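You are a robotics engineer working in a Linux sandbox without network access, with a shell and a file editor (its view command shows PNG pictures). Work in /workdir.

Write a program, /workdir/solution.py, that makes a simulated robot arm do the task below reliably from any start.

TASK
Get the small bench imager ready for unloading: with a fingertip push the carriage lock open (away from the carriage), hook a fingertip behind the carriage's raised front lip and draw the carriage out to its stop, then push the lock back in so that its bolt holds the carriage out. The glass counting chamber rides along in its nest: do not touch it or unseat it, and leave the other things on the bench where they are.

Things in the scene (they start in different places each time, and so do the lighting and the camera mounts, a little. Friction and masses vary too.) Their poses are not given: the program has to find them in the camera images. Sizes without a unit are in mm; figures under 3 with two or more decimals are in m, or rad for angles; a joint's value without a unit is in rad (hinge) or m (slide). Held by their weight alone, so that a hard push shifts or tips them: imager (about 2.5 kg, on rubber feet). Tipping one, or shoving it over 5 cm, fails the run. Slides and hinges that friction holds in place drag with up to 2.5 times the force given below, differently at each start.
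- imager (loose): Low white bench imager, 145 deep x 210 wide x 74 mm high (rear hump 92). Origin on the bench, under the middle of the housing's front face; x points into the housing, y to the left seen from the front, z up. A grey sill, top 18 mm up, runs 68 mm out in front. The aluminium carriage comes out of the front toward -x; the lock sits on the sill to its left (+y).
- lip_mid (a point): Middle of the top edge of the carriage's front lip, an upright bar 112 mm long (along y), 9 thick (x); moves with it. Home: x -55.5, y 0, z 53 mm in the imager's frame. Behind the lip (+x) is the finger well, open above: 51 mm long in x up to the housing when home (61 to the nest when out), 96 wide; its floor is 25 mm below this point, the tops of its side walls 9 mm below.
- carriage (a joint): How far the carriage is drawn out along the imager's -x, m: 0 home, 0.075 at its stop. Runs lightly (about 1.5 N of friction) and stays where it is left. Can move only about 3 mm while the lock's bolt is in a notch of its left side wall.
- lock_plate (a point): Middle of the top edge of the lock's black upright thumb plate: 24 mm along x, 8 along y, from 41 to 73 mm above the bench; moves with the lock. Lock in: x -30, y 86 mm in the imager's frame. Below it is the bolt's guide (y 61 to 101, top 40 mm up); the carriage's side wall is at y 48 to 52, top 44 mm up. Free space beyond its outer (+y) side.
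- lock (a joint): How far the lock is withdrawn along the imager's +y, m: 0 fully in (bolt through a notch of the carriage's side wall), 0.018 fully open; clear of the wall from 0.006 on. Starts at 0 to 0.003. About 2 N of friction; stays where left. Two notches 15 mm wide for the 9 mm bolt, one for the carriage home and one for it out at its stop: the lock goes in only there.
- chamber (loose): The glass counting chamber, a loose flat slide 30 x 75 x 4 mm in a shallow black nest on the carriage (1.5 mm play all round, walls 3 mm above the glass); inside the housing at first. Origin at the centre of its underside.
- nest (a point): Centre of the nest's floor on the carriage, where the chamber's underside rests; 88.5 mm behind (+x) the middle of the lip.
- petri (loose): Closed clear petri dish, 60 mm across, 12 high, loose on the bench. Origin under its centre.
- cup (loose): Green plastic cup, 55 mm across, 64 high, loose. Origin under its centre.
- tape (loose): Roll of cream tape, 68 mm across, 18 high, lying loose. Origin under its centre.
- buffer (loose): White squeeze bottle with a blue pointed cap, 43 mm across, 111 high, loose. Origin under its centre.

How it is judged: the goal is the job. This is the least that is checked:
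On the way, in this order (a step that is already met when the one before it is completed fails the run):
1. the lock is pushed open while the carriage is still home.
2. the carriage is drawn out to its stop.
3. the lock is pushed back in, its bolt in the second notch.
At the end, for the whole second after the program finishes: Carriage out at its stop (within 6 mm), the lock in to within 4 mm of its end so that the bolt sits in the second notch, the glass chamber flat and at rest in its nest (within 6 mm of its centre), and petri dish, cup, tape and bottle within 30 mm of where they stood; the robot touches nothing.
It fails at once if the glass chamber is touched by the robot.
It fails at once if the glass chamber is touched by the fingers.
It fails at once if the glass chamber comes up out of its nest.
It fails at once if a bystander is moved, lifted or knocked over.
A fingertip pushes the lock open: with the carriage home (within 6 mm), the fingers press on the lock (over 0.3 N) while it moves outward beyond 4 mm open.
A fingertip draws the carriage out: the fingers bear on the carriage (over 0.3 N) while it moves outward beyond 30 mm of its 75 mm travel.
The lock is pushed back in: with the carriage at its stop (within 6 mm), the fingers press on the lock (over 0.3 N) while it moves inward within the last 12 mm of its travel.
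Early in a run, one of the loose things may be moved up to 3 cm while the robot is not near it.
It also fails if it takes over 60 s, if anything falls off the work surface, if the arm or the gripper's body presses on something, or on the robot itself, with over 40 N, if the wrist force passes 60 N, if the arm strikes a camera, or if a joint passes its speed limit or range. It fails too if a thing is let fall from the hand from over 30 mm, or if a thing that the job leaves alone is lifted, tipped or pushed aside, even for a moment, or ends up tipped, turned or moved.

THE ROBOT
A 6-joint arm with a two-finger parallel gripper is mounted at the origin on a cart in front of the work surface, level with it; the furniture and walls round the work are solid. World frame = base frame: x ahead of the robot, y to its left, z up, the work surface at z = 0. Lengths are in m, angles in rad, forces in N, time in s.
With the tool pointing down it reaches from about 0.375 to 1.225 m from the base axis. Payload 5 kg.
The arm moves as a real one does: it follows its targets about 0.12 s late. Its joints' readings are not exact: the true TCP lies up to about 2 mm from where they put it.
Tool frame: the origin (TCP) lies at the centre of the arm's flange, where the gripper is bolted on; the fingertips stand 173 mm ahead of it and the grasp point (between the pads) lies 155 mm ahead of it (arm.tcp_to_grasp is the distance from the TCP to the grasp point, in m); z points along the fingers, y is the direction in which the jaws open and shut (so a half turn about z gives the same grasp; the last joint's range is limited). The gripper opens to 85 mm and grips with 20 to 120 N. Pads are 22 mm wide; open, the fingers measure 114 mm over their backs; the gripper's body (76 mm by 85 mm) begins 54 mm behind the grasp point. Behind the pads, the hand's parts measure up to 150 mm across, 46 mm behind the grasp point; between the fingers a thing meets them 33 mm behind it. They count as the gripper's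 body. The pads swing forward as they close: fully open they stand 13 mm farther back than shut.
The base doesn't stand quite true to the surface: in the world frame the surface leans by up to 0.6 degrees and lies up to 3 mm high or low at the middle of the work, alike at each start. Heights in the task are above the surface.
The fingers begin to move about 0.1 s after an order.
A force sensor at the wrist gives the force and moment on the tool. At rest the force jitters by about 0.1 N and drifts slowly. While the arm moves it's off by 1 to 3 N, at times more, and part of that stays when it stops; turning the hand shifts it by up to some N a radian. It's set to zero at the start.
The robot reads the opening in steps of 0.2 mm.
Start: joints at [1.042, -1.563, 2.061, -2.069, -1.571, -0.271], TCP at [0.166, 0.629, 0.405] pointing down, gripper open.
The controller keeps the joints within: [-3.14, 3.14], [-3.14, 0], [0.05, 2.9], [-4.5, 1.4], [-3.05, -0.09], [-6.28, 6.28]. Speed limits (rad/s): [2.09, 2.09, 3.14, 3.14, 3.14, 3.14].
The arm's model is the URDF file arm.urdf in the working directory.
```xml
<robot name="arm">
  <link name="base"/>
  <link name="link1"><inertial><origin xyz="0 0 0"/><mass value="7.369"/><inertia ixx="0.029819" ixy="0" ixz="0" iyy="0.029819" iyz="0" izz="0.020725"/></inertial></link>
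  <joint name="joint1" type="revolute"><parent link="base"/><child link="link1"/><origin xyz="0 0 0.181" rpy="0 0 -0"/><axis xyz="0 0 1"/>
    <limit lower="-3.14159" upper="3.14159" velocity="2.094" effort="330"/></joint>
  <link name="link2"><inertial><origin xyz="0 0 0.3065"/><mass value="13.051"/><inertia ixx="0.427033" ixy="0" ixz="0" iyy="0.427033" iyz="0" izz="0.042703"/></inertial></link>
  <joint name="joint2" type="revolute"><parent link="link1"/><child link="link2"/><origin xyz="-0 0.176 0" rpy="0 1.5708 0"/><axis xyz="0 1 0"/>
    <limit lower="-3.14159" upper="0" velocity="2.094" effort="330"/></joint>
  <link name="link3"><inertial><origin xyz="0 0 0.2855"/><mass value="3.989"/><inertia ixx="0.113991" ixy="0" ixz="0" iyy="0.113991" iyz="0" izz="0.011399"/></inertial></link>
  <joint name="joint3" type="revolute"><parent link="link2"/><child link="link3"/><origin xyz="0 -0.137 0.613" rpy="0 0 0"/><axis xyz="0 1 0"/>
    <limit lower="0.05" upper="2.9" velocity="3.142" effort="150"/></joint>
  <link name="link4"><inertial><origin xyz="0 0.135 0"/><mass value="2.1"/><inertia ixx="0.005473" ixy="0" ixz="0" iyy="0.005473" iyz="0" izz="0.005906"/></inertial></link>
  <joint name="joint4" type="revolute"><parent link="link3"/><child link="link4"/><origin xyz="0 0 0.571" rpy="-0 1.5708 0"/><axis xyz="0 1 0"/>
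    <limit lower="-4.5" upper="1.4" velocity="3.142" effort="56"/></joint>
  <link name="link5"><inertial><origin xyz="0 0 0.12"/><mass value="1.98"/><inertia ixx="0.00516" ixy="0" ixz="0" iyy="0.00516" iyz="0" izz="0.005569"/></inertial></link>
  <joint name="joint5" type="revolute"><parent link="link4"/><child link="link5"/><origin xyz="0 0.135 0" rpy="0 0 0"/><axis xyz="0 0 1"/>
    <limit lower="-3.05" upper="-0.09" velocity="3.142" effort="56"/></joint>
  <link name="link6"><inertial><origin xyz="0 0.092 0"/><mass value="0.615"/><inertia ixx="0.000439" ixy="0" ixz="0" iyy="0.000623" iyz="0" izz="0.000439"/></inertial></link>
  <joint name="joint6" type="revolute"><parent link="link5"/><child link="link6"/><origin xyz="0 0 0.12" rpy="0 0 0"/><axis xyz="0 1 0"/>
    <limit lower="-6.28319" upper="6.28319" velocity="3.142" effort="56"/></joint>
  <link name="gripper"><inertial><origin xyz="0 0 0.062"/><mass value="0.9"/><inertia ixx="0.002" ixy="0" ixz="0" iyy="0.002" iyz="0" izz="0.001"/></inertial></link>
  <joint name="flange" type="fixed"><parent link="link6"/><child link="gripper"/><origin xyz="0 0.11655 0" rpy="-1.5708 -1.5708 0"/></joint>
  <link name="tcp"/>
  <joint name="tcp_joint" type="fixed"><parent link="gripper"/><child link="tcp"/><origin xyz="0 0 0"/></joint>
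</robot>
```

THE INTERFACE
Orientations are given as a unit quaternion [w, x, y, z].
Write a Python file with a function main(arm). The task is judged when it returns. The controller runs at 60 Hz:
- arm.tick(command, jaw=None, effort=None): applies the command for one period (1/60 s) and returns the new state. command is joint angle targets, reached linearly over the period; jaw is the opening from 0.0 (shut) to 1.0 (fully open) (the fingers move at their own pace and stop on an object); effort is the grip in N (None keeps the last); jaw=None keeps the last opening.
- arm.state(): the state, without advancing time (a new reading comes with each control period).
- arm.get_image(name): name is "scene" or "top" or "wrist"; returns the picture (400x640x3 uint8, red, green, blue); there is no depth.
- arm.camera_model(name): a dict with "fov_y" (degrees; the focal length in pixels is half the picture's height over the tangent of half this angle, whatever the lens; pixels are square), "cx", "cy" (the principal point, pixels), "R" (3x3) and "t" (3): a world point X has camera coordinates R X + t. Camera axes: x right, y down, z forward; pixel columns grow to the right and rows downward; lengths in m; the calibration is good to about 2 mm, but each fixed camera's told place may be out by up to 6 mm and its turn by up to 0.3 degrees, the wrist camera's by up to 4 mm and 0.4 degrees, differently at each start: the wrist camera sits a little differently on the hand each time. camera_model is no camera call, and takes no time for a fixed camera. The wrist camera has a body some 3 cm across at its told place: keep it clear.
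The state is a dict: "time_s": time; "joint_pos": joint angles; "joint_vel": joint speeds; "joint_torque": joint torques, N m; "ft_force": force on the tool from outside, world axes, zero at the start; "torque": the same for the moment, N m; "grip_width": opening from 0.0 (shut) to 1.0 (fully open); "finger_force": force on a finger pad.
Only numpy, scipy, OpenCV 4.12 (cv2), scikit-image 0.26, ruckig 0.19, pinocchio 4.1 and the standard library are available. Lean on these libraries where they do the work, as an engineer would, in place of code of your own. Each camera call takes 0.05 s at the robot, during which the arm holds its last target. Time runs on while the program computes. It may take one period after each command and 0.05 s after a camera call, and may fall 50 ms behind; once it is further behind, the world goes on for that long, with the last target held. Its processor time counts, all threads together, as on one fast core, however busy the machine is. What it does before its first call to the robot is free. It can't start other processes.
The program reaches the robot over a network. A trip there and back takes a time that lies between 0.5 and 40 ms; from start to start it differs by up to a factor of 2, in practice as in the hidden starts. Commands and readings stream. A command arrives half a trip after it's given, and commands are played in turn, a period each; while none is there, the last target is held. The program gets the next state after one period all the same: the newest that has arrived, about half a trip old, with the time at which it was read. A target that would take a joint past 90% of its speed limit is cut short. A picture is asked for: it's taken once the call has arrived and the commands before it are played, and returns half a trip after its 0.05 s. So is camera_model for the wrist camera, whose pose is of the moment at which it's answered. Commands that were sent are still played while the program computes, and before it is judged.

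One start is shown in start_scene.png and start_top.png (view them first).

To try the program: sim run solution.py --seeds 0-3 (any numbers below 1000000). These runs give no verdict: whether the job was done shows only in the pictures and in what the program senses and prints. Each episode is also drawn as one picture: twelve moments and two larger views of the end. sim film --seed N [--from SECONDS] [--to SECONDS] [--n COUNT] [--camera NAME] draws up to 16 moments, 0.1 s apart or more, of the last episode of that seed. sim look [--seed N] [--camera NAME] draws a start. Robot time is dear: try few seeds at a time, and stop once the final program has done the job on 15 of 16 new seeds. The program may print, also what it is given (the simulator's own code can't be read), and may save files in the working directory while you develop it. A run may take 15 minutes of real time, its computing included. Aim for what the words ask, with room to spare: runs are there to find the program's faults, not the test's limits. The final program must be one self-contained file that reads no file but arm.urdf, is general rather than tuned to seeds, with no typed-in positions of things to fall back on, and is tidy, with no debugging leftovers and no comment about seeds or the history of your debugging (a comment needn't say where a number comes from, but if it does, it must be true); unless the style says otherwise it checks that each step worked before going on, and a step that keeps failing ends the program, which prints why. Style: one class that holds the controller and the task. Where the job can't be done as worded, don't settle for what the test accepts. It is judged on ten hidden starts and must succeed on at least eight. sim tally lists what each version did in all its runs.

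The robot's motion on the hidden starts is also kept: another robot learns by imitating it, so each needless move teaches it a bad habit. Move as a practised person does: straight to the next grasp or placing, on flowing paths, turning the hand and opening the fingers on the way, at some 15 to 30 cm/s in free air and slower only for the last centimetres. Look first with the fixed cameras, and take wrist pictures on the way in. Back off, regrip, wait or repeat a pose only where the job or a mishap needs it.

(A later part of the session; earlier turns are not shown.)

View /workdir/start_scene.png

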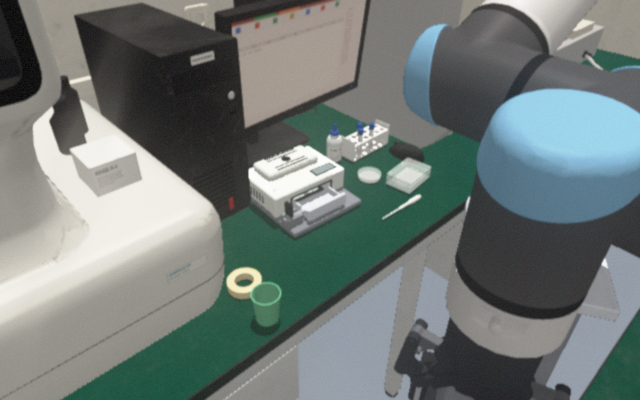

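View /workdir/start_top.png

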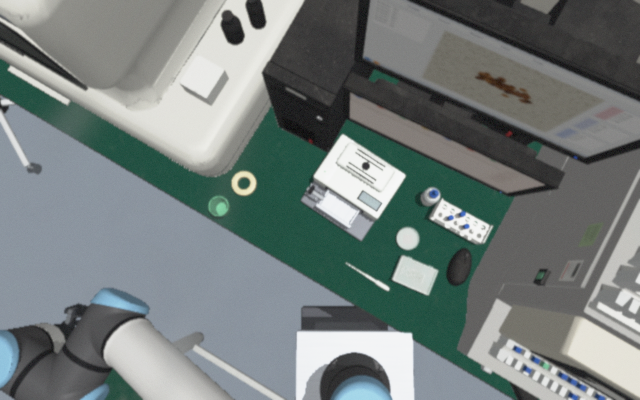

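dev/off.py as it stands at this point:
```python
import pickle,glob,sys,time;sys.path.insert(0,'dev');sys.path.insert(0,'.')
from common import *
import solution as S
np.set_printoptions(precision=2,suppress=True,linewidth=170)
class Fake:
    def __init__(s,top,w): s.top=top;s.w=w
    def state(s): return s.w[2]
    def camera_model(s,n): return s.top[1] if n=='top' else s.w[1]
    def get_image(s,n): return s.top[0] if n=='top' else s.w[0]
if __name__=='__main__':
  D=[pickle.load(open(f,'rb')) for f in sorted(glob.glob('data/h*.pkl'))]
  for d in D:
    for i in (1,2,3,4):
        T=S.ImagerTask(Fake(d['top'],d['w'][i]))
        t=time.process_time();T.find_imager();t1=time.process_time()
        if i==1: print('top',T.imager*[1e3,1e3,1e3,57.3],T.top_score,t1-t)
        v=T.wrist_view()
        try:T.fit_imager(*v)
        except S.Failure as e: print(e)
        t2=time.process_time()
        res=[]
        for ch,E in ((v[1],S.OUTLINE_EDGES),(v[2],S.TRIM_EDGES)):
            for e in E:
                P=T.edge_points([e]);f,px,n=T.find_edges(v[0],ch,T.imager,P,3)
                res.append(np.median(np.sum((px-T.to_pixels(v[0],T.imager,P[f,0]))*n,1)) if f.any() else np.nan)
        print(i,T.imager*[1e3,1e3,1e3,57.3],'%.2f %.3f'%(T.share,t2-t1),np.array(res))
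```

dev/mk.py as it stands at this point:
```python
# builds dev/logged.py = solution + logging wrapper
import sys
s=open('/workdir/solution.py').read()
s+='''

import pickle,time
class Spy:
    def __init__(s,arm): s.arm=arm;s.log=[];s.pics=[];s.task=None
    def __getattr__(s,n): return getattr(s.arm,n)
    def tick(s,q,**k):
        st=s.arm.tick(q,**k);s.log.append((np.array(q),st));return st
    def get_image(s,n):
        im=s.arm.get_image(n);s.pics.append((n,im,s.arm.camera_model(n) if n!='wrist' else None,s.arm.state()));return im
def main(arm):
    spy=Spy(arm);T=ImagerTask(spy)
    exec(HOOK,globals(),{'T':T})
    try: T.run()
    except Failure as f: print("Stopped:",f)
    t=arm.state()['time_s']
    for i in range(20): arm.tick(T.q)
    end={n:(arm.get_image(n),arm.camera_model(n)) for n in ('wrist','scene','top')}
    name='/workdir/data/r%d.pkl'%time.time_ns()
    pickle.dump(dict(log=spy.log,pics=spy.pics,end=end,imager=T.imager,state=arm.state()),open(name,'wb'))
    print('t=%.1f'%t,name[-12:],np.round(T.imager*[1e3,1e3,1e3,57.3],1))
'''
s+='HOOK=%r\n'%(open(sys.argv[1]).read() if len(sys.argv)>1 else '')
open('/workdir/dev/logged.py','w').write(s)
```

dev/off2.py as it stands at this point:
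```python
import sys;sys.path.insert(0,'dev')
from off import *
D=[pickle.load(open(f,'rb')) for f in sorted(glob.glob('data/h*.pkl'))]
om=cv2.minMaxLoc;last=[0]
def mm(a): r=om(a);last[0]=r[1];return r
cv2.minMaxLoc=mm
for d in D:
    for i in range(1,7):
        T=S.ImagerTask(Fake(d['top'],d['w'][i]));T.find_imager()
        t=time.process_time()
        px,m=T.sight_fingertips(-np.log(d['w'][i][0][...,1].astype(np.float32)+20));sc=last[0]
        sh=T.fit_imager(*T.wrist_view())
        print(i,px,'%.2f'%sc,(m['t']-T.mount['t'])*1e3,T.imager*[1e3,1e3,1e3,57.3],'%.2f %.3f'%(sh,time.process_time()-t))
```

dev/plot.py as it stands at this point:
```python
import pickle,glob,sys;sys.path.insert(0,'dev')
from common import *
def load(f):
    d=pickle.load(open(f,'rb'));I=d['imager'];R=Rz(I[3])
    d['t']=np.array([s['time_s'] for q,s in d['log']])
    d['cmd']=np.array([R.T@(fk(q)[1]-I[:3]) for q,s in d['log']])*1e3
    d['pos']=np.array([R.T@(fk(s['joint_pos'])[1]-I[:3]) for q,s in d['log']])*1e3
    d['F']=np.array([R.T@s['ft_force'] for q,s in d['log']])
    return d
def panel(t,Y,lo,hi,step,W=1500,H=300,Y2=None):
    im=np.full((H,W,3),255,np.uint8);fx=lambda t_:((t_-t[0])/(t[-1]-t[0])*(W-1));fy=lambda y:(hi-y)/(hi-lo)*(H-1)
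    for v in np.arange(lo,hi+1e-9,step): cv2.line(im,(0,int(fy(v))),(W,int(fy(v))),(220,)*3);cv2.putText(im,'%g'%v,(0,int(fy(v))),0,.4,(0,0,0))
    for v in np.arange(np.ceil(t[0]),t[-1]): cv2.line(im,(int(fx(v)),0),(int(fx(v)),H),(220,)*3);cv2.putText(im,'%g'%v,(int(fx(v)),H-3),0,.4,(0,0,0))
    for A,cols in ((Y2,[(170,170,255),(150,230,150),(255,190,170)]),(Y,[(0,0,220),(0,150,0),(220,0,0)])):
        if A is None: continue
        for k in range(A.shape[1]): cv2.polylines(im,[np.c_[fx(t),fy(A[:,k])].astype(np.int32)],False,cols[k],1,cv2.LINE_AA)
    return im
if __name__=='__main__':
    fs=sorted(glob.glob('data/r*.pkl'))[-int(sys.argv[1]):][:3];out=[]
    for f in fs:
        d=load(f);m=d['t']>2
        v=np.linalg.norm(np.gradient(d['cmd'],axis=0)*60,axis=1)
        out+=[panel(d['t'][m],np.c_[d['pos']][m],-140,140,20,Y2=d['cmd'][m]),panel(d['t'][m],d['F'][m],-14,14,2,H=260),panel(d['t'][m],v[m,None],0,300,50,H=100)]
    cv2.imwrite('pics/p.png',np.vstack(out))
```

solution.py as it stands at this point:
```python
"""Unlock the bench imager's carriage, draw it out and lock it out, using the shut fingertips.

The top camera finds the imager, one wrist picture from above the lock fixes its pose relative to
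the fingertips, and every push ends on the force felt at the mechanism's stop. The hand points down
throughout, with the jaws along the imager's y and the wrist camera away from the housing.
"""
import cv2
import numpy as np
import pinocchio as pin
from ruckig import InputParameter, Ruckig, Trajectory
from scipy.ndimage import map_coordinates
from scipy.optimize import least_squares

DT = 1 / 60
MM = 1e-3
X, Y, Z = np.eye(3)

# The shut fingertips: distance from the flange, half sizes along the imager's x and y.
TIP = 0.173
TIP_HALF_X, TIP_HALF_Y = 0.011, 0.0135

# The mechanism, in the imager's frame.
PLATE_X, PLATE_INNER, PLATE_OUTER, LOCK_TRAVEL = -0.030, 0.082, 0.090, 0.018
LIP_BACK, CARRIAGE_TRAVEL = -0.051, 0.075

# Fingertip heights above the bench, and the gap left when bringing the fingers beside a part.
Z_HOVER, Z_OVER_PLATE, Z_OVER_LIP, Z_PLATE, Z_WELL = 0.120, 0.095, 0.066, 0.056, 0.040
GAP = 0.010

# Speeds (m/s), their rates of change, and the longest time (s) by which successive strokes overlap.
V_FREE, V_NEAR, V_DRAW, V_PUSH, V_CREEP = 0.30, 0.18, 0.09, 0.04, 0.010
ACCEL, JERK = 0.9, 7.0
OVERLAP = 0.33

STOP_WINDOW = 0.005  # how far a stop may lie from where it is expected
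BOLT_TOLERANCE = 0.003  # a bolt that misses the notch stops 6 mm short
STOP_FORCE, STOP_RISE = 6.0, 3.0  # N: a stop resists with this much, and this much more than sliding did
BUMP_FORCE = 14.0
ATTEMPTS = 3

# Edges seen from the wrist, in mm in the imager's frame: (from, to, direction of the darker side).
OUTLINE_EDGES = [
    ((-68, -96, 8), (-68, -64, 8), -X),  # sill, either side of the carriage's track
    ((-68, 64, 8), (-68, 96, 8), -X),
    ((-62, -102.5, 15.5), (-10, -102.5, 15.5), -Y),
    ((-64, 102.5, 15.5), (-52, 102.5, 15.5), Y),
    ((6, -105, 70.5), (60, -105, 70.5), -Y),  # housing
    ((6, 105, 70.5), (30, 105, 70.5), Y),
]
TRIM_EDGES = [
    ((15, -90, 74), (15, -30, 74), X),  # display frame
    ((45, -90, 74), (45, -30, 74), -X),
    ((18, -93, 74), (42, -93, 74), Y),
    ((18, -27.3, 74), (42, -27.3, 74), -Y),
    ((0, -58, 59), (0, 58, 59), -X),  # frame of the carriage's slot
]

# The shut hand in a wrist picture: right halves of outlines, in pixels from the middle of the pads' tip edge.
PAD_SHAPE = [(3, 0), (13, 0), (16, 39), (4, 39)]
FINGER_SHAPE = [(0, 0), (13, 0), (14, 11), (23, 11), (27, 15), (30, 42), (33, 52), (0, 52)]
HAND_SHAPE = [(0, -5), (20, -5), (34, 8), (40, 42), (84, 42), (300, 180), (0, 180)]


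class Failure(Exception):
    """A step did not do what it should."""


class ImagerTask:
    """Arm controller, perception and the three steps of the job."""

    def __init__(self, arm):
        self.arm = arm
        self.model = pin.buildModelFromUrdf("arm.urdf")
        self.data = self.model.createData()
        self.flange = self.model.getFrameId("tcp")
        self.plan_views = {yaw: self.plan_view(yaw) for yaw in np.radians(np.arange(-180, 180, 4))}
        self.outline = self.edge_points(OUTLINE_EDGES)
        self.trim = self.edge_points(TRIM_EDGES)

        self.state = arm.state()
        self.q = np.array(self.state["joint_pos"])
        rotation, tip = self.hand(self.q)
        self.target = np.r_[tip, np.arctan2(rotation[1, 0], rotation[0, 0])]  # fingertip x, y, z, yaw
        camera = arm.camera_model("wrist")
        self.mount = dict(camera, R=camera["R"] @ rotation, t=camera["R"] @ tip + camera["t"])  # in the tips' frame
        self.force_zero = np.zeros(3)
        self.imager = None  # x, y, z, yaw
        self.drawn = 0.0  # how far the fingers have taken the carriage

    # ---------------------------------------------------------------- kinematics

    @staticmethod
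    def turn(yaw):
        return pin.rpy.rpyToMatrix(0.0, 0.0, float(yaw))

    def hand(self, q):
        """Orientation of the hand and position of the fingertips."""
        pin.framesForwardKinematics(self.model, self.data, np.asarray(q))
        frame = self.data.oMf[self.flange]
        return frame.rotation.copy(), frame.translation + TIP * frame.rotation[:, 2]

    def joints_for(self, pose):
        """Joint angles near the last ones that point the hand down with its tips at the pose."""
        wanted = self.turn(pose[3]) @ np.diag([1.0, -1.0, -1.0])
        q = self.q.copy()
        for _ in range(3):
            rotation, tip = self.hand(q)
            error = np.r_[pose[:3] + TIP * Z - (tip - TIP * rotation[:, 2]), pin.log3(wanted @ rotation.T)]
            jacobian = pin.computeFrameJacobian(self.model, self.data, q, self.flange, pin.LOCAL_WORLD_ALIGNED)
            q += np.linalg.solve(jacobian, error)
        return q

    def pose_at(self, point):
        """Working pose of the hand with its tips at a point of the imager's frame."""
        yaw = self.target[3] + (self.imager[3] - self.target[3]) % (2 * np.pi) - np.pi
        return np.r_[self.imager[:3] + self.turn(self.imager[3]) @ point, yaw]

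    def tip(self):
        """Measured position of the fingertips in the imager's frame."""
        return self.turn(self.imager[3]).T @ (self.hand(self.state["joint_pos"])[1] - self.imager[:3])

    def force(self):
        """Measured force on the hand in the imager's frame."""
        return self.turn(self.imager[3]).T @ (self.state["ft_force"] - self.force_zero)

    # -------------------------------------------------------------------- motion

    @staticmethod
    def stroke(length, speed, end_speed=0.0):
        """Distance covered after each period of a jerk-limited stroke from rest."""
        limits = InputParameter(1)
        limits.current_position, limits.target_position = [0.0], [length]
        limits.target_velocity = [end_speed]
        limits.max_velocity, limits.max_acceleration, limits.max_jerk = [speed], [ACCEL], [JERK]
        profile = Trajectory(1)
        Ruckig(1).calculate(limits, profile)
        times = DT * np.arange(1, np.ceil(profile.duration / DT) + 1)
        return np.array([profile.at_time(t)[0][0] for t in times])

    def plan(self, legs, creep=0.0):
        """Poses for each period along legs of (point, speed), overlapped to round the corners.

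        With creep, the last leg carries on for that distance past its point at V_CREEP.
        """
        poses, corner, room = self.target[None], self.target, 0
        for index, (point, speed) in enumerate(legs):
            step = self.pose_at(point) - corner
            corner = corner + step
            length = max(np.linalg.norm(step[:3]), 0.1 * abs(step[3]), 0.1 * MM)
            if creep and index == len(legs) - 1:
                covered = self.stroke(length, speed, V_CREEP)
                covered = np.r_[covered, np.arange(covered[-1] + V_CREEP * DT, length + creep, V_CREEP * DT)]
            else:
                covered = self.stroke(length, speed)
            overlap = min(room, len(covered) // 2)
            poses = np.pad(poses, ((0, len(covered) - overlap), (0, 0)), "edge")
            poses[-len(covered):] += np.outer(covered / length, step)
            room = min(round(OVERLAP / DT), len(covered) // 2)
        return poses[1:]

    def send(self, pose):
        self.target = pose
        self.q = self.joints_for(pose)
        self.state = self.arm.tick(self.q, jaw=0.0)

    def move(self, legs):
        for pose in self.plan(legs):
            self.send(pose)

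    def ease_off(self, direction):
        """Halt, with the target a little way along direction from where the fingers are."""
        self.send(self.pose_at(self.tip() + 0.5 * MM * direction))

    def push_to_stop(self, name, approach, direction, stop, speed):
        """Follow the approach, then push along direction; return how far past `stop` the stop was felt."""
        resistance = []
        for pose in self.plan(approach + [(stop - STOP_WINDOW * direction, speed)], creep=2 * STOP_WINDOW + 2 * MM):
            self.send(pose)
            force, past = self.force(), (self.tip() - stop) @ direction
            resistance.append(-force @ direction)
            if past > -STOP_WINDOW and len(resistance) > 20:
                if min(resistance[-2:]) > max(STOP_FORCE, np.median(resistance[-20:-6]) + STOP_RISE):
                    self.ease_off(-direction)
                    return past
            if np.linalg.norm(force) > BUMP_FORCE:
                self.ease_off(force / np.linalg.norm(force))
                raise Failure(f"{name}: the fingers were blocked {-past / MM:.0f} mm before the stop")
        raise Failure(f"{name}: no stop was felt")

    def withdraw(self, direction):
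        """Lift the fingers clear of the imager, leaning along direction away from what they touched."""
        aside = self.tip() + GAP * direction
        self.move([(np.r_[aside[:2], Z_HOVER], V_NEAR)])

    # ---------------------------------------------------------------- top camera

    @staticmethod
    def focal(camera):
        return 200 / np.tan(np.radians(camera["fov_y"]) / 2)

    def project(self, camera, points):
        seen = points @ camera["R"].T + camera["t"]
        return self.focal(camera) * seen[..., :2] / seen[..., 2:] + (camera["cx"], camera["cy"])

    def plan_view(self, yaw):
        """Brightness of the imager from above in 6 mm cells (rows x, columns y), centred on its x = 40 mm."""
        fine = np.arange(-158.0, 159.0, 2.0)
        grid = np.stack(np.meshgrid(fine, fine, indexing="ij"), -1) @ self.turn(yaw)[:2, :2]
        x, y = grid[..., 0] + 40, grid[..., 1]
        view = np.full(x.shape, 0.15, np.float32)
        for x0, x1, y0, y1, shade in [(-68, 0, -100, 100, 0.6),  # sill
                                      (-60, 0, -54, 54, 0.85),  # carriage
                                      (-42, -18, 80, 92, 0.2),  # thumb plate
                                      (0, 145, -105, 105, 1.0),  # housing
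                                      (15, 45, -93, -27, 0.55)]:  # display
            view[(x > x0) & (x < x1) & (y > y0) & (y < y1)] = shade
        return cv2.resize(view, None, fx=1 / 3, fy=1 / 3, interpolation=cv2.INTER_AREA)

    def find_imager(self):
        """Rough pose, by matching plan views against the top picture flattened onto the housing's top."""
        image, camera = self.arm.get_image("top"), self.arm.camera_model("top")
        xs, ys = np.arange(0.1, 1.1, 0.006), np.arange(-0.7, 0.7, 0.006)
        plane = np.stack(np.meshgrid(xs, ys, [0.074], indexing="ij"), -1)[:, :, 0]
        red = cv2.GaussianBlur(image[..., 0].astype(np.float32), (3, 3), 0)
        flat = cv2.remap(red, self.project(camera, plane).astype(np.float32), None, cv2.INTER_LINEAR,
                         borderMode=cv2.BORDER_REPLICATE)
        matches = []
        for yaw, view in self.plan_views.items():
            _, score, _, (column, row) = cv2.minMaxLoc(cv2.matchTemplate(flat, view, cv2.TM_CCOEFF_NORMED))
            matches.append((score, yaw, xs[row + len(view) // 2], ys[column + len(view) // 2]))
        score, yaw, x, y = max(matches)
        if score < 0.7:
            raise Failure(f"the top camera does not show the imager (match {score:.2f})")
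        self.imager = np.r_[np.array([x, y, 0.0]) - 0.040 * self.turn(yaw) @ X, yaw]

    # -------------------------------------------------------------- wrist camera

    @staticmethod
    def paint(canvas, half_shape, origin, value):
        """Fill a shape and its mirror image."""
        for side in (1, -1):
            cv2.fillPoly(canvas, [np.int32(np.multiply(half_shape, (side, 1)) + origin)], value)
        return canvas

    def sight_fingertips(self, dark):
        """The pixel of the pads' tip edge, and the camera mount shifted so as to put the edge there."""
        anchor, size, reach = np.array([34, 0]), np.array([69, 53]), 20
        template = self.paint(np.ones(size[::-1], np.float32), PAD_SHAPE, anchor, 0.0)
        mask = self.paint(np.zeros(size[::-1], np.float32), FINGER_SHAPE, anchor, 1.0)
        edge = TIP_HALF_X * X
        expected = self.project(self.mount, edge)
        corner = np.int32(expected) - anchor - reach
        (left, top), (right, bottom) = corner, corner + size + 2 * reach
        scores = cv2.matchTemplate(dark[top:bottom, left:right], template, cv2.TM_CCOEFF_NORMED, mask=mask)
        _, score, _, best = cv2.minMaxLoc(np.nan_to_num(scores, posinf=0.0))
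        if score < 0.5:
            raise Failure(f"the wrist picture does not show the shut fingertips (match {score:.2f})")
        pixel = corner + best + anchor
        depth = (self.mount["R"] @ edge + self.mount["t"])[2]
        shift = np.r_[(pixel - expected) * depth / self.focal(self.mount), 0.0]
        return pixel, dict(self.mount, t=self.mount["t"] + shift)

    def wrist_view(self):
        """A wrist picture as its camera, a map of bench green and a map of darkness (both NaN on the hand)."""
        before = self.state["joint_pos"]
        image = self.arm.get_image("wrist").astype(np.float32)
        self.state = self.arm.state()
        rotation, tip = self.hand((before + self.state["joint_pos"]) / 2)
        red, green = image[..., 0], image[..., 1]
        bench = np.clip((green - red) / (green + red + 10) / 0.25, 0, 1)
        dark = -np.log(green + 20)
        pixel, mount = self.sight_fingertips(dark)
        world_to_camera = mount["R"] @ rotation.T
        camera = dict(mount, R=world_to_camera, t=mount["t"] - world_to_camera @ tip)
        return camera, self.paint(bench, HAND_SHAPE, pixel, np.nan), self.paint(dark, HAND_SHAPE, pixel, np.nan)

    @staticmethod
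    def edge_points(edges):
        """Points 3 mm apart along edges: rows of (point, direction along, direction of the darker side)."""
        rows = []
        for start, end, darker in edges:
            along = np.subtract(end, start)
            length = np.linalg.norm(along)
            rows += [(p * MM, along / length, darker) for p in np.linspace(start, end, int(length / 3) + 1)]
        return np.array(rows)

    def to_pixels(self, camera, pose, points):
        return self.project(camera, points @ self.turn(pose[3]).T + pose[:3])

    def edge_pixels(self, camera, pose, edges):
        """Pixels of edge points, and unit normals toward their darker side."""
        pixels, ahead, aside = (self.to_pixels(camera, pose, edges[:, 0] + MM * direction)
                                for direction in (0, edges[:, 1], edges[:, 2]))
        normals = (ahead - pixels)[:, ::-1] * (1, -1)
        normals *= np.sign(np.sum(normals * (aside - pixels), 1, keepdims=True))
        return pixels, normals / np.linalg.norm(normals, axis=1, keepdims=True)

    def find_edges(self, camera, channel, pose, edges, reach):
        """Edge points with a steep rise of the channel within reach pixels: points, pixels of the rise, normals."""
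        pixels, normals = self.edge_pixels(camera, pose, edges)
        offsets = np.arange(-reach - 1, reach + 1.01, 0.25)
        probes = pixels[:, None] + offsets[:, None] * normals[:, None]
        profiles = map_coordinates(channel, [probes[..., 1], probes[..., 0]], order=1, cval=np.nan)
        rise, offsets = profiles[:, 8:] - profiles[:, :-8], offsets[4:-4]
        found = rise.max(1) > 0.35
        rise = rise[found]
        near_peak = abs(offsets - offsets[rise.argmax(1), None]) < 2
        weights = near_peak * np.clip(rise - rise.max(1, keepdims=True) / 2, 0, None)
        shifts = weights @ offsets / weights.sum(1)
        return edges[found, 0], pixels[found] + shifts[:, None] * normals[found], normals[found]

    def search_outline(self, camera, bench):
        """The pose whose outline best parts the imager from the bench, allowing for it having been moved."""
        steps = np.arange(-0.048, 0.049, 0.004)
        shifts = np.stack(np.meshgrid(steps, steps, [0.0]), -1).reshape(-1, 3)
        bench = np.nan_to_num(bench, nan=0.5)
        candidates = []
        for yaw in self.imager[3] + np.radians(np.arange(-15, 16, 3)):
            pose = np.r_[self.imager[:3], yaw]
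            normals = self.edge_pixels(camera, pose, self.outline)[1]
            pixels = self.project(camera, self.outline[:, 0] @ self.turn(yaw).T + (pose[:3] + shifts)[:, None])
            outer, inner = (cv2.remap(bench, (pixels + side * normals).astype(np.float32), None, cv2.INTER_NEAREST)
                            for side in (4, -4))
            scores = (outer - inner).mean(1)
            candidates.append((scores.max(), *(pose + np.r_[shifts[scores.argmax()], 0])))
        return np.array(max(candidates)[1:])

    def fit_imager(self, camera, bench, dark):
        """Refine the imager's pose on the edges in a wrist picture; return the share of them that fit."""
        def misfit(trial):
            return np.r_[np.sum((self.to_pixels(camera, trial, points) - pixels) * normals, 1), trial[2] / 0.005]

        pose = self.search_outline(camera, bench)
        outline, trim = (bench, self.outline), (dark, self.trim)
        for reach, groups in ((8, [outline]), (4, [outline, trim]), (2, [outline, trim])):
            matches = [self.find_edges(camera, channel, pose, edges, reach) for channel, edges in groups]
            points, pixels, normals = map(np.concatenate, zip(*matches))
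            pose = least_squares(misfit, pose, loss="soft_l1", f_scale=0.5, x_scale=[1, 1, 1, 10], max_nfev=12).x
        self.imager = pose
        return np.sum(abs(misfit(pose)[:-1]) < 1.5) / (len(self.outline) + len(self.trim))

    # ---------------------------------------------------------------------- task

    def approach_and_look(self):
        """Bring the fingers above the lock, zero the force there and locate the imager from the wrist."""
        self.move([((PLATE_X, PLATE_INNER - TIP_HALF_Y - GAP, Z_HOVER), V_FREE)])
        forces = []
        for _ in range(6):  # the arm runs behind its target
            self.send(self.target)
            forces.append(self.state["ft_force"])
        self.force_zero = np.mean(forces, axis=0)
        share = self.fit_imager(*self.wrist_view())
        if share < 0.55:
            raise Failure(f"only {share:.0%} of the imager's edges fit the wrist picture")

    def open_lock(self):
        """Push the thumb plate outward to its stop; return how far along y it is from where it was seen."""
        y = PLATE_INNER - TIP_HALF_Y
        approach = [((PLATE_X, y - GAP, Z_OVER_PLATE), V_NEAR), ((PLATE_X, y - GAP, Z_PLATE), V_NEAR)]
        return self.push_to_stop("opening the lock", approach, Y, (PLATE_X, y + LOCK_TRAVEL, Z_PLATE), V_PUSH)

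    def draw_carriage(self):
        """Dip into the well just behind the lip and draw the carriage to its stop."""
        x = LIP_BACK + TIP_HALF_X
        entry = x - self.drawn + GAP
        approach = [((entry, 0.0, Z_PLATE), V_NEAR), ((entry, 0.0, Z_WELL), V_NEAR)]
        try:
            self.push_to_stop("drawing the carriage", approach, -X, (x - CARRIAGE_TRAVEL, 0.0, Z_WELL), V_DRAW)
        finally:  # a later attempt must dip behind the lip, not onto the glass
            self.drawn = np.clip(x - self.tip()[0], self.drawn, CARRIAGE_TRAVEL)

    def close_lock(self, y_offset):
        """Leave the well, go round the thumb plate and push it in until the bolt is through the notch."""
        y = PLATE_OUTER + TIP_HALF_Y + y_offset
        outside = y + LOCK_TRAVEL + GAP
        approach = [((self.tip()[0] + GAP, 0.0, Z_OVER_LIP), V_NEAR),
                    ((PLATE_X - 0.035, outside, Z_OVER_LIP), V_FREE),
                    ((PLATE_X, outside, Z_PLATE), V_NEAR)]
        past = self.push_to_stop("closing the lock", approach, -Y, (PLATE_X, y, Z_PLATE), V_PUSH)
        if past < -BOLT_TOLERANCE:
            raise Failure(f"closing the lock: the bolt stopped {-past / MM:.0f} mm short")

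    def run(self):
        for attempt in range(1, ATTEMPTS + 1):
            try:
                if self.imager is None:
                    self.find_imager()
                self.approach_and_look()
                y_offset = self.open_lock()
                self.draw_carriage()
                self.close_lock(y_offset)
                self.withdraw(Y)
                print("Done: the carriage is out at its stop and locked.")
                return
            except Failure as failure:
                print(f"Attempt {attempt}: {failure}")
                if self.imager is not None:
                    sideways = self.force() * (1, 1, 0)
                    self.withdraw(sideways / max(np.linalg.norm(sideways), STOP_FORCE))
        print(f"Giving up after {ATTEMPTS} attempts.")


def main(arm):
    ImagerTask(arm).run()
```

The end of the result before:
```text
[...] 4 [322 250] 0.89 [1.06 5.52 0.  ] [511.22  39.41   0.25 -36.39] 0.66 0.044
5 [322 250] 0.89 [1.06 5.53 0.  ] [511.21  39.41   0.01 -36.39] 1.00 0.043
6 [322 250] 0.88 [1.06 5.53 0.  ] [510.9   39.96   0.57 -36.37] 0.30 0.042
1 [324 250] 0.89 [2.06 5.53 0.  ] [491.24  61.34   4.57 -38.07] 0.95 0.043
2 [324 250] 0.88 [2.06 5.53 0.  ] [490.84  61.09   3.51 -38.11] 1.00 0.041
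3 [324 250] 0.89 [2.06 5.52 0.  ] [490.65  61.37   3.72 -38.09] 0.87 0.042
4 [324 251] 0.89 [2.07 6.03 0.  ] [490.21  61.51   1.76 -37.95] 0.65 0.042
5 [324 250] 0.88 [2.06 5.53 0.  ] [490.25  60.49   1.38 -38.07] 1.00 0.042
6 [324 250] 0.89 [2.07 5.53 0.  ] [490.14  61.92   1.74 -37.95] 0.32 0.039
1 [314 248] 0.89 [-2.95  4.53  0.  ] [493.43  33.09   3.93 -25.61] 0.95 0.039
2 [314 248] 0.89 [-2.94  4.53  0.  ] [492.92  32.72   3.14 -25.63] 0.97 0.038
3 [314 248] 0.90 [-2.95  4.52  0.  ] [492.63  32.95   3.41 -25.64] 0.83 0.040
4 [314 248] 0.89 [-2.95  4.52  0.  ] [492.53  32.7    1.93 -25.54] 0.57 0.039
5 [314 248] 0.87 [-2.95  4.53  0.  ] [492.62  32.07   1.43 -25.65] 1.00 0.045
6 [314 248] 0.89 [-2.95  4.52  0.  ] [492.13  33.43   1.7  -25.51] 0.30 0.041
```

```bash
cd /workdir; python3 - <<'E'
s=open('solution.py').read()
s=s.replace("""# The shut hand in a wrist picture: right halves of outlines, in pixels from the middle of the pads' tip edge.
""","""# The shut hand in a wrist picture: right halves of outlines, in pixels from a mark on the pads' near face.
PAD_MARK = np.array([TIP_HALF_X, 0.0, -0.005])  # in the tips' frame
""")
s=s.replace('''"""The pixel of the pads' tip edge, and the camera mount shifted so as to put the edge there."""''','''"""The pixel at which the pad mark is seen, and the camera mount shifted so as to put it there."""''')
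s=s.replace("        edge = TIP_HALF_X * X\n","").replace("self.project(self.mount, edge)","self.project(self.mount, PAD_MARK)").replace('self.mount["R"] @ edge','self.mount["R"] @ PAD_MARK')
s=s.replace("[(0, -5), (20, -5),","[(0, -6), (20, -6),")
open('solution.py','w').write(s)
E
cat > dev/hook.py <<'E'
def wrap(T,name,fmt):
    f=getattr(T,name)
    def g(*a):
        r=f(*a);print(name,fmt(T,r));return r
    setattr(T,name,g)
wrap(T,'find_imager',lambda T,r:np.round(T.imager*[1e3,1e3,1e3,57.3],1))
wrap(T,'fit_imager',lambda T,r:(np.round(T.imager*[1e3,1e3,1e3,57.3],1),round(float(r),2)))
wrap(T,'sight_fingertips',lambda T,r:r[0])
wrap(T,'push_to_stop',lambda T,r:round(r*1e3,1))
E
cat > dev/check.py <<'E'
# independent end-state measurement from the last wrist picture, plus path clearances
import sys;sys.path.insert(0,'dev')
from off import *
from plot import load
fs=sorted(glob.glob('data/r*.pkl'))[-int(sys.argv[1]):];tiles=[]
def boxd(P,lo,hi):
    a=P+[-11,-14,0];b=P+[11,14,37]
    return np.linalg.norm(np.maximum(0,np.maximum(np.array(lo)-b,a-np.array(hi))),axis=1)
for f in fs:
    d=load(f);T=S.ImagerTask(Fake(d['end']['top'],(*d['end']['wrist'],d['state'])));T.imager=d['imager'].copy()
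    v=T.wrist_view();sh=T.fit_imager(*v);dl=T.imager-d['imager']
    def meas(ch,p0,p1,dark,axis,reach):
        E=T.edge_points([(p0,p1,dark)]);P,px,n=T.find_edges(v[0],v[ch],T.imager,E,reach)
        if not len(P): return np.nan
        a=T.to_pixels(v[0],T.imager,P);b=T.to_pixels(v[0],T.imager,P+axis*1e-3)
        return np.median(np.sum((px-a)*n,1)/np.sum((b-a)*n,1))
    lock=meas(2,(-36,82.3,71.5),(-22,82.3,71.5),S.Y,S.Y,9)
    car=75+meas(1,(-134.7,-45,52),(-134.7,45,52),-S.X,-S.X,10)
    P=d['pos'];drawn=np.maximum.accumulate(np.where((P[:,2]<53)&(d['t']>2),np.clip(-40-P[:,0],0,75),0))
    nest=boxd(P+np.c_[drawn,0*drawn,0*drawn],(18,-37.5,28),(48,37.5,36)).min()
    hous=boxd(P,(0,-105,0),(145,105,74)).min();wall=boxd(P,(-130,48,0),(0,52,44)).min()
    k=np.argmin(np.where(P[:,2]<50,P[:,0],1e9));m=k+np.argmax(P[k:,1]);corner=boxd(P[k:m],(-42,100,41),(-18,108,73)).min()
    dt=np.diff(d['t']);
    print(f[-12:],'fit %.2f shift'%sh,dl*[1e3,1e3,1e3,57.3],'lock %.1f carriage %.1f | clear glass %.0f housing %.0f wall %.0f plate %.0f | t %.1f gaps'%(lock,car,nest,hous,wall,corner,d['t'][-1]),dt[dt>.045])
    tiles.append(d['end']['wrist'][0][20:300,20:420,::-1])
while len(tiles)%4: tiles.append(tiles[0]*0)
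cv2.imwrite('pics/ends.png',np.vstack([np.hstack(tiles[i:i+4]) for i in range(0,len(tiles),4)]))
E
python3 dev/mk.py dev/hook.py; sim run dev/logged.py --seeds 2-5 | grep -v drawn; python3 dev/check.py 4; python3 dev/plot.py 2
```

View /workdir/pics/p.png

View /workdir/pics/ends.png

```text
seed 2: ran (12.79 s)
  peaks (forces smoothed over 0.04 s; joint_speed as a share of its limit): {'wrist_N': 11.5, 'joint_speed': 0.37}
  printed:
    find_imager [517.6  37.5   0.  -36. ]
    sight_fingertips [322 250]
    fit_imager (array([513.1,  38.2,   1.6, -36.5]), 0.92)
    push_to_stop 1.0
    push_to_stop 1.2
    push_to_stop 0.4
    Done: the carriage is out at its stop and locked.
    t=10.9 33626838.pkl [513.1  38.2   1.6 -36.5]
seed 3: ran (12.73 s)
  peaks (forces smoothed over 0.04 s; joint_speed as a share of its limit): {'wrist_N': 9.27, 'joint_speed': 0.38}
  printed:
    find_imager [493.6  37.5   0.  -36. ]
    sight_fingertips [321 245]
    fit_imager (array([495. ,  42.8,   5. , -36.9]), 0.84)
    push_to_stop 2.1
    push_to_stop 0.7
    push_to_stop 0.4
    Done: the carriage is out at its stop and locked.
    t=10.9 18332536.pkl [495.   42.8   5.  -36.9]
seed 4: ran (12.96 s)
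  peaks (forces smoothed over 0.04 s; joint_speed as a share of its limit): {'wrist_N': 10.5, 'joint_speed': 0.39}
  printed:
    find_imager [504.1  23.2   0.  -32. ]
    sight_fingertips [321 239]
    fit_imager (array([515.9,  20.4,   1.3, -30.9]), 0.76)
    push_to_stop 1.5
    push_to_stop 3.2
    push_to_stop 0.4
    Done: the carriage is out at its stop and locked.
    t=11.1 05322871.pkl [515.9  20.4   1.3 -30.9]
seed 5: ran (12.64 s)
  peaks (forces smoothed over 0.04 s; joint_speed as a share of its limit): {'wrist_N': 9.98, 'joint_speed': 0.43}
  printed:
    find_imager [489.5  96.3   0.  -24. ]
    sight_fingertips [323 236]
    fit_imager (array([496. ,  98.8,   2.2, -25.8]), 0.8)
    push_to_stop 1.3
    push_to_stop 2.0
    push_to_stop 0.2
    Done: the carriage is out at its stop and locked.
    t=10.8 64780603.pkl [496.   98.8   2.2 -25.8]
4 run
18332536.pkl fit 0.85 shift [-0.22  1.08  1.3  -0.11] lock 0.5 carriage 74.5 | clear glass 37 housing 19 wall 12 plate 10 | t 10.9 gaps [0.08]
64780603.pkl fit 0.92 shift [-0.53  0.75  0.83 -0.08] lock 0.3 carriage 74.9 | clear glass 37 housing 19 wall 12 plate 10 | t 10.8 gaps [0.08]
05322871.pkl fit 0.89 shift [-0.05  0.74  0.91 -0.13] lock 0.4 carriage 74.8 | clear glass 37 housing 19 wall 12 plate 10 | t 11.1 gaps [0.08]
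33626838.pkl fit 0.92 shift [-0.42  0.68  0.53  0.03] lock 0.1 carriage 75.0 | clear glass 37 housing 19 wall 12 plate 10 | t 10.9 gaps [0.08]
```

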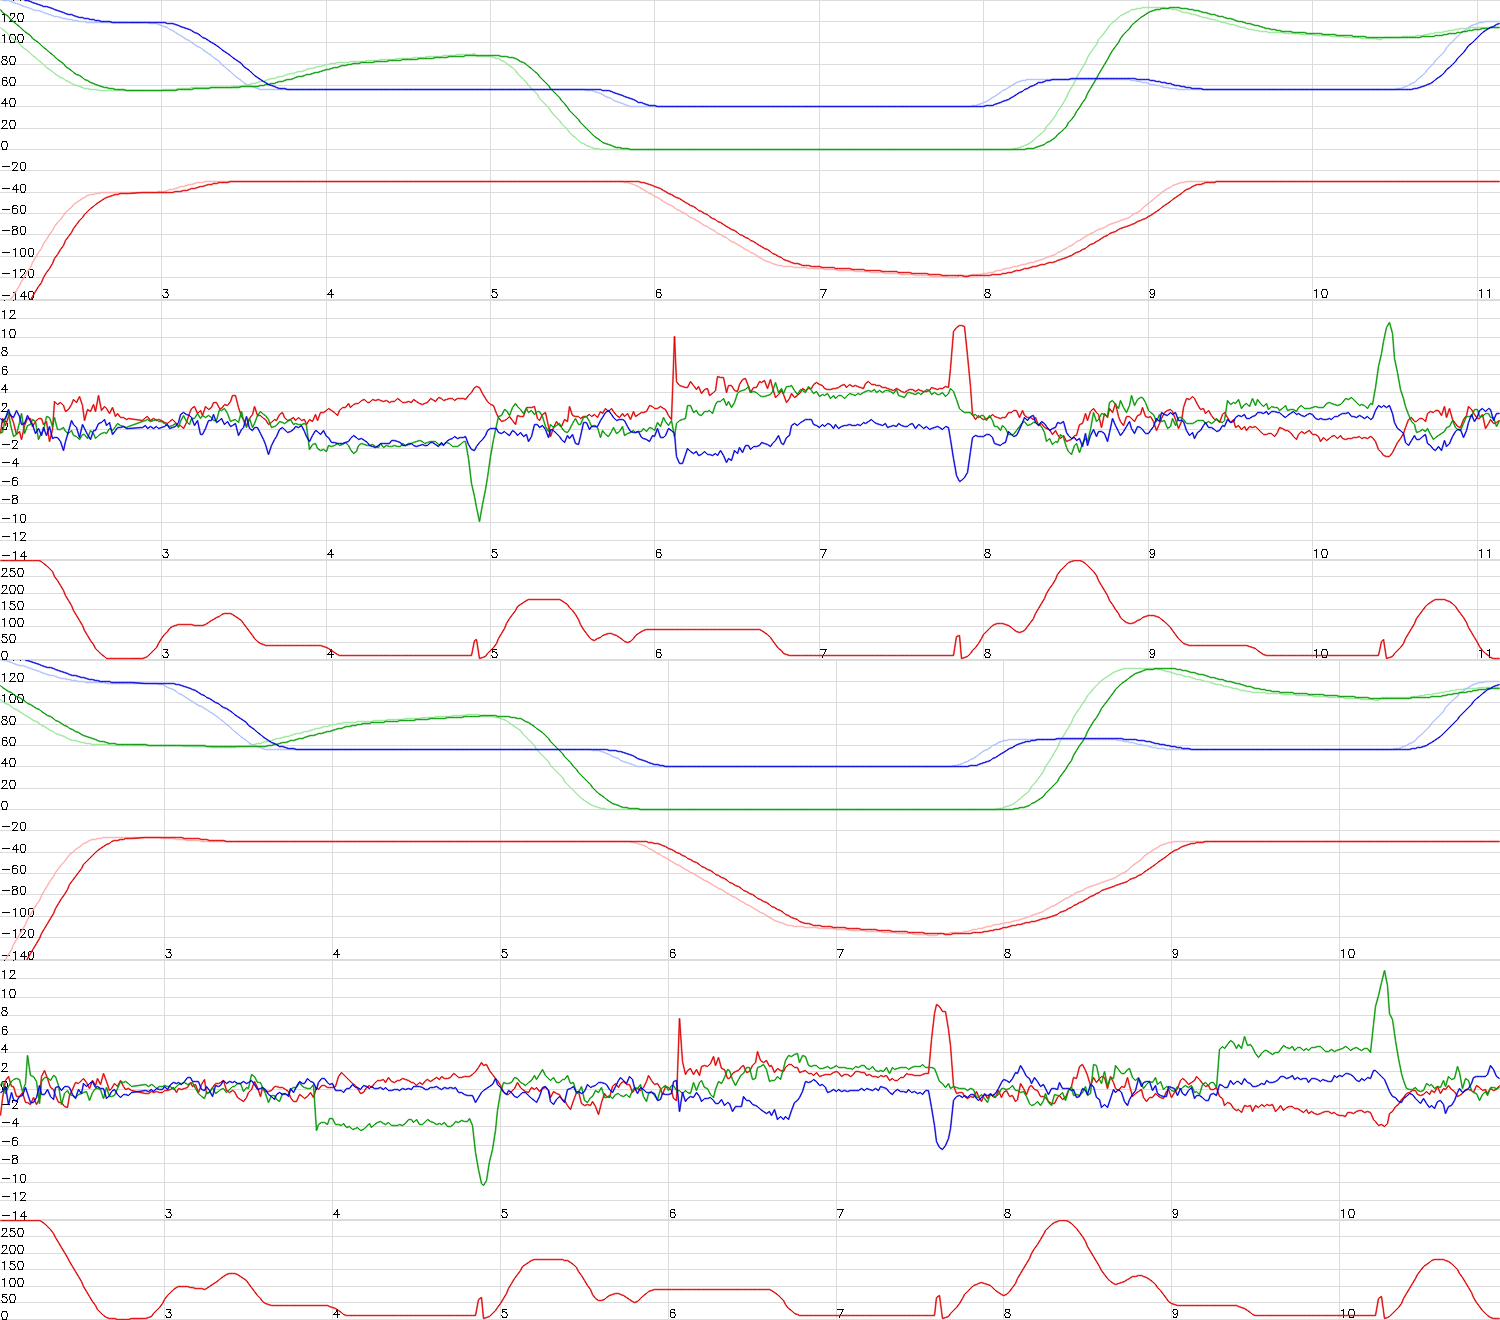

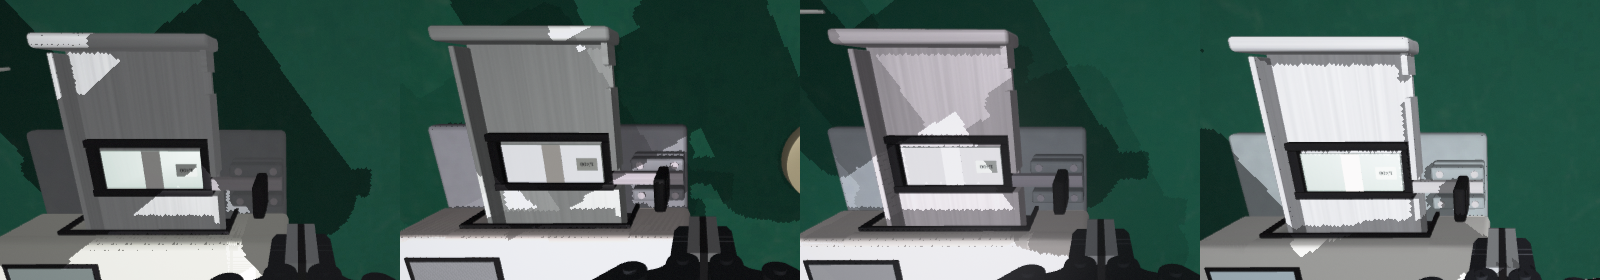

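```bash
cd /workdir; python3 - <<'E'
s=open('solution.py').read()
def rep(a,b):
    global s
    assert s.count(a)==1,a
    s=s.replace(a,b)
rep("# Speeds (m/s), their rates of change, and the longest time (s) by which successive strokes overlap.","# Speeds (m/s) and their rates of change.")
rep("OVERLAP = 0.33\n","")
rep("V_FREE, V_NEAR, V_DRAW, V_PUSH, V_CREEP = 0.30, 0.18, 0.09, 0.04, 0.010","V_FREE, V_NEAR, V_DRAW, V_PUSH, V_CREEP = 0.30, 0.18, 0.10, 0.035, 0.010")
rep("0.120, 0.095, 0.066","0.135, 0.100, 0.066")
rep("0.0, -0.005])","0.0, -0.003])")
rep('''legs of (point, speed), overlapped to round the corners.

        With creep''','''legs of (point, speed); each starts while the one before slows down.

        With creep''')
rep("poses, corner, room = self.target[None], self.target, 0","poses, corner, slowing = self.target[None], self.target, 0")
rep("min(room, len","min(slowing, len")
rep("            room = min(round(OVERLAP / DT), len(covered) // 2)\n","            slowing = np.sum(np.diff(covered, 2) < -1e-9)\n")
rep('''        resistance = []
''','''        forces = []
''')
rep('''            force, past = self.force(), (self.tip() - stop) @ direction
            resistance.append(-force @ direction)
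            if past > -STOP_WINDOW and len(resistance) > 20:
                if min(resistance[-2:]) > max(STOP_FORCE, np.median(resistance[-20:-6]) + STOP_RISE):
                    self.ease_off(-direction)
                    return past
            if np.linalg.norm(force) > BUMP_FORCE:
                self.ease_off(force / np.linalg.norm(force))
''','''            forces.append(self.force())
            past = (self.tip() - stop) @ direction
            if past > -STOP_WINDOW and len(forces) > 20:
                resistance = -np.dot(forces[-20:], direction)
                if resistance[-2:].min() > max(STOP_FORCE, np.median(resistance[:-6]) + STOP_RISE):
                    self.ease_off(-direction)
                    return past
            if np.linalg.norm(forces[-4:], axis=1).min() > BUMP_FORCE:
                self.ease_off(forces[-1] / np.linalg.norm(forces[-1]))
''')
rep('''((entry, 0.0, Z_WELL), V_NEAR)]
''','''((entry, 0.0, Z_WELL), V_NEAR)]
        if self.drawn < CARRIAGE_TRAVEL - 2 * GAP:
            approach.append(((entry - 1.6 * GAP, 0.0, Z_WELL), V_PUSH))  # meet the lip gently
''')
rep('''return the share of them that fit."""''','''return the share in view that fit."""''')
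rep('''        return np.sum(abs(misfit(pose)[:-1]) < 1.5) / (len(self.outline) + len(self.trim))
''','''        every = self.to_pixels(camera, pose, np.r_[self.outline, self.trim][:, 0])
        in_view = np.isfinite(map_coordinates(dark, every.T[::-1], order=0, cval=np.nan)).sum()
        return np.sum(abs(misfit(pose)[:-1]) < 1.5) / max(in_view, len(every) / 2)
''')
rep("share < 0.55","share < 0.65")
open('solution.py','w').write(s)
E
python3 dev/off2.py | head -6
cat dev/hook.py > dev/hook_nudge.py; cat >> dev/hook_nudge.py <<'E'
def inject(T):
    f=T.find_imager
    def g():
        import os
        f()
        for k in range(99):
            try: os.mkdir('/workdir/data/slot%d'%k);break
            except FileExistsError: pass
        d=[(-.032,0,0),(.03,0,0),(-.02,.027,0),(-.01,-.032,0)][k%4];print('offset',d)
        T.imager[:3]+=T.turn(T.imager[3])@d;T.imager[3]+=.1*(-1)**k
    T.find_imager=g
inject(T)
E
python3 dev/mk.py dev/hook_nudge.py; sim run dev/logged.py --seeds 6-9 | grep -v drawn; python3 dev/check.py 4; python3 dev/plot.py 2
```

View /workdir/pics/p.png

```text
1 [322 250] 0.88 [1.03 4.12 0.  ] [513.01  39.1    1.68 -36.43] 1.00 0.049
2 [322 250] 0.88 [1.02 4.11 0.  ] [512.62  38.72   1.24 -36.46] 1.00 0.046
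3 [322 250] 0.87 [1.02 4.12 0.  ] [512.3   38.78   1.44 -36.45] 0.99 0.044
4 [322 250] 0.89 [1.02 4.11 0.  ] [512.31  38.63   0.69 -36.39] 0.98 0.044
5 [322 250] 0.89 [1.02 4.12 0.  ] [512.31  38.64   0.44 -36.39] 1.00 0.043
6 [322 250] 0.88 [1.02 4.11 0.  ] [512.    39.18   1.   -36.37] 0.59 0.038
seed 6: ran (13.16 s)
  peaks (forces smoothed over 0.04 s; joint_speed as a share of its limit): {'wrist_N': 12.06, 'joint_speed': 0.4}
  printed:
    find_imager [496.7  14.8   0.  -28. ]
    offset (-0.01, -0.032, 0)
    sight_fingertips [324 249]
    fit_imager (array([492.8,  19.6,   4.6, -29.4]), 0.96)
    push_to_stop 2.3
    push_to_stop -1.6
    push_to_stop 0.6
    Done: the carriage is out at its stop and locked.
    t=11.3 11912773.pkl [492.8  19.6   4.6 -29.4]
seed 7: ran (13.1 s, 0.05 s of it while the program computed)
  peaks (forces smoothed over 0.04 s; joint_speed as a share of its limit): {'wrist_N': 11.73, 'joint_speed': 0.43}
  printed:
    find_imager [492.1  17.2   0.  -32. ]
    offset (-0.032, 0, 0)
    sight_fingertips [318 245]
    fit_imager (array([492.3,  15. ,   4.3, -31.4]), 0.96)
    push_to_stop 0.6
    push_to_stop 0.5
    push_to_stop 0.6
    Done: the carriage is out at its stop and locked.
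    t=11.3 19636376.pkl [492.3  15.    4.3 -31.4]
seed 8: ran (13.22 s)
  peaks (forces smoothed over 0.04 s; joint_speed as a share of its limit): {'wrist_N': 10.19, 'joint_speed': 0.35}
  printed:
    find_imager [505.6  13.5   0.  -36. ]
    offset (0.03, 0, 0)
    sight_fingertips [317 248]
    fit_imager (array([503.5,  13.6,   3. , -33.6]), 1.0)
    push_to_stop 0.4
    push_to_stop -0.4
    push_to_stop 0.5
    Done: the carriage is out at its stop and locked.
    t=11.4 15913296.pkl [503.5  13.6   3.  -33.6]
seed 9: ran (12.67 s)
  peaks (forces smoothed over 0.04 s; joint_speed as a share of its limit): {'wrist_N': 10.9, 'joint_speed': 0.45}
  printed:
    find_imager [507.5 108.3   0.  -24. ]
    offset (-0.02, 0.027, 0)
    sight_fingertips [325 247]
    fit_imager (array([496.7, 105.2,   3.4, -23. ]), 0.85)
    push_to_stop 1.6
    push_to_stop -1.5
    push_to_stop 0.4
    Done: the carriage is out at its stop and locked.
    t=10.8 18558112.pkl [496.7 105.2   3.4 -23. ]
4 run
15913296.pkl fit 0.97 shift [-0.53  0.88  0.75  0.04] lock -0.1 carriage 74.9 | clear glass 36 housing 19 wall 12 plate 9 | t 11.4 gaps [0.08]
18558112.pkl fit 0.77 shift [-0.47  0.66  0.22 -0.05] lock 0.1 carriage 75.0 | clear glass 37 housing 19 wall 12 plate 10 | t 10.8 gaps [0.08]
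19636376.pkl fit 0.98 shift [-0.11  0.12  0.45 -0.19] lock 0.2 carriage 74.9 | clear glass 37 housing 19 wall 12 plate 9 | t 11.3 gaps [0.13]
11912773.pkl fit 0.98 shift [-0.09  0.79  1.79 -0.14] lock 0.5 carriage 75.0 | clear glass 37 housing 19 wall 12 plate 11 | t 11.3 gaps [0.08]
```

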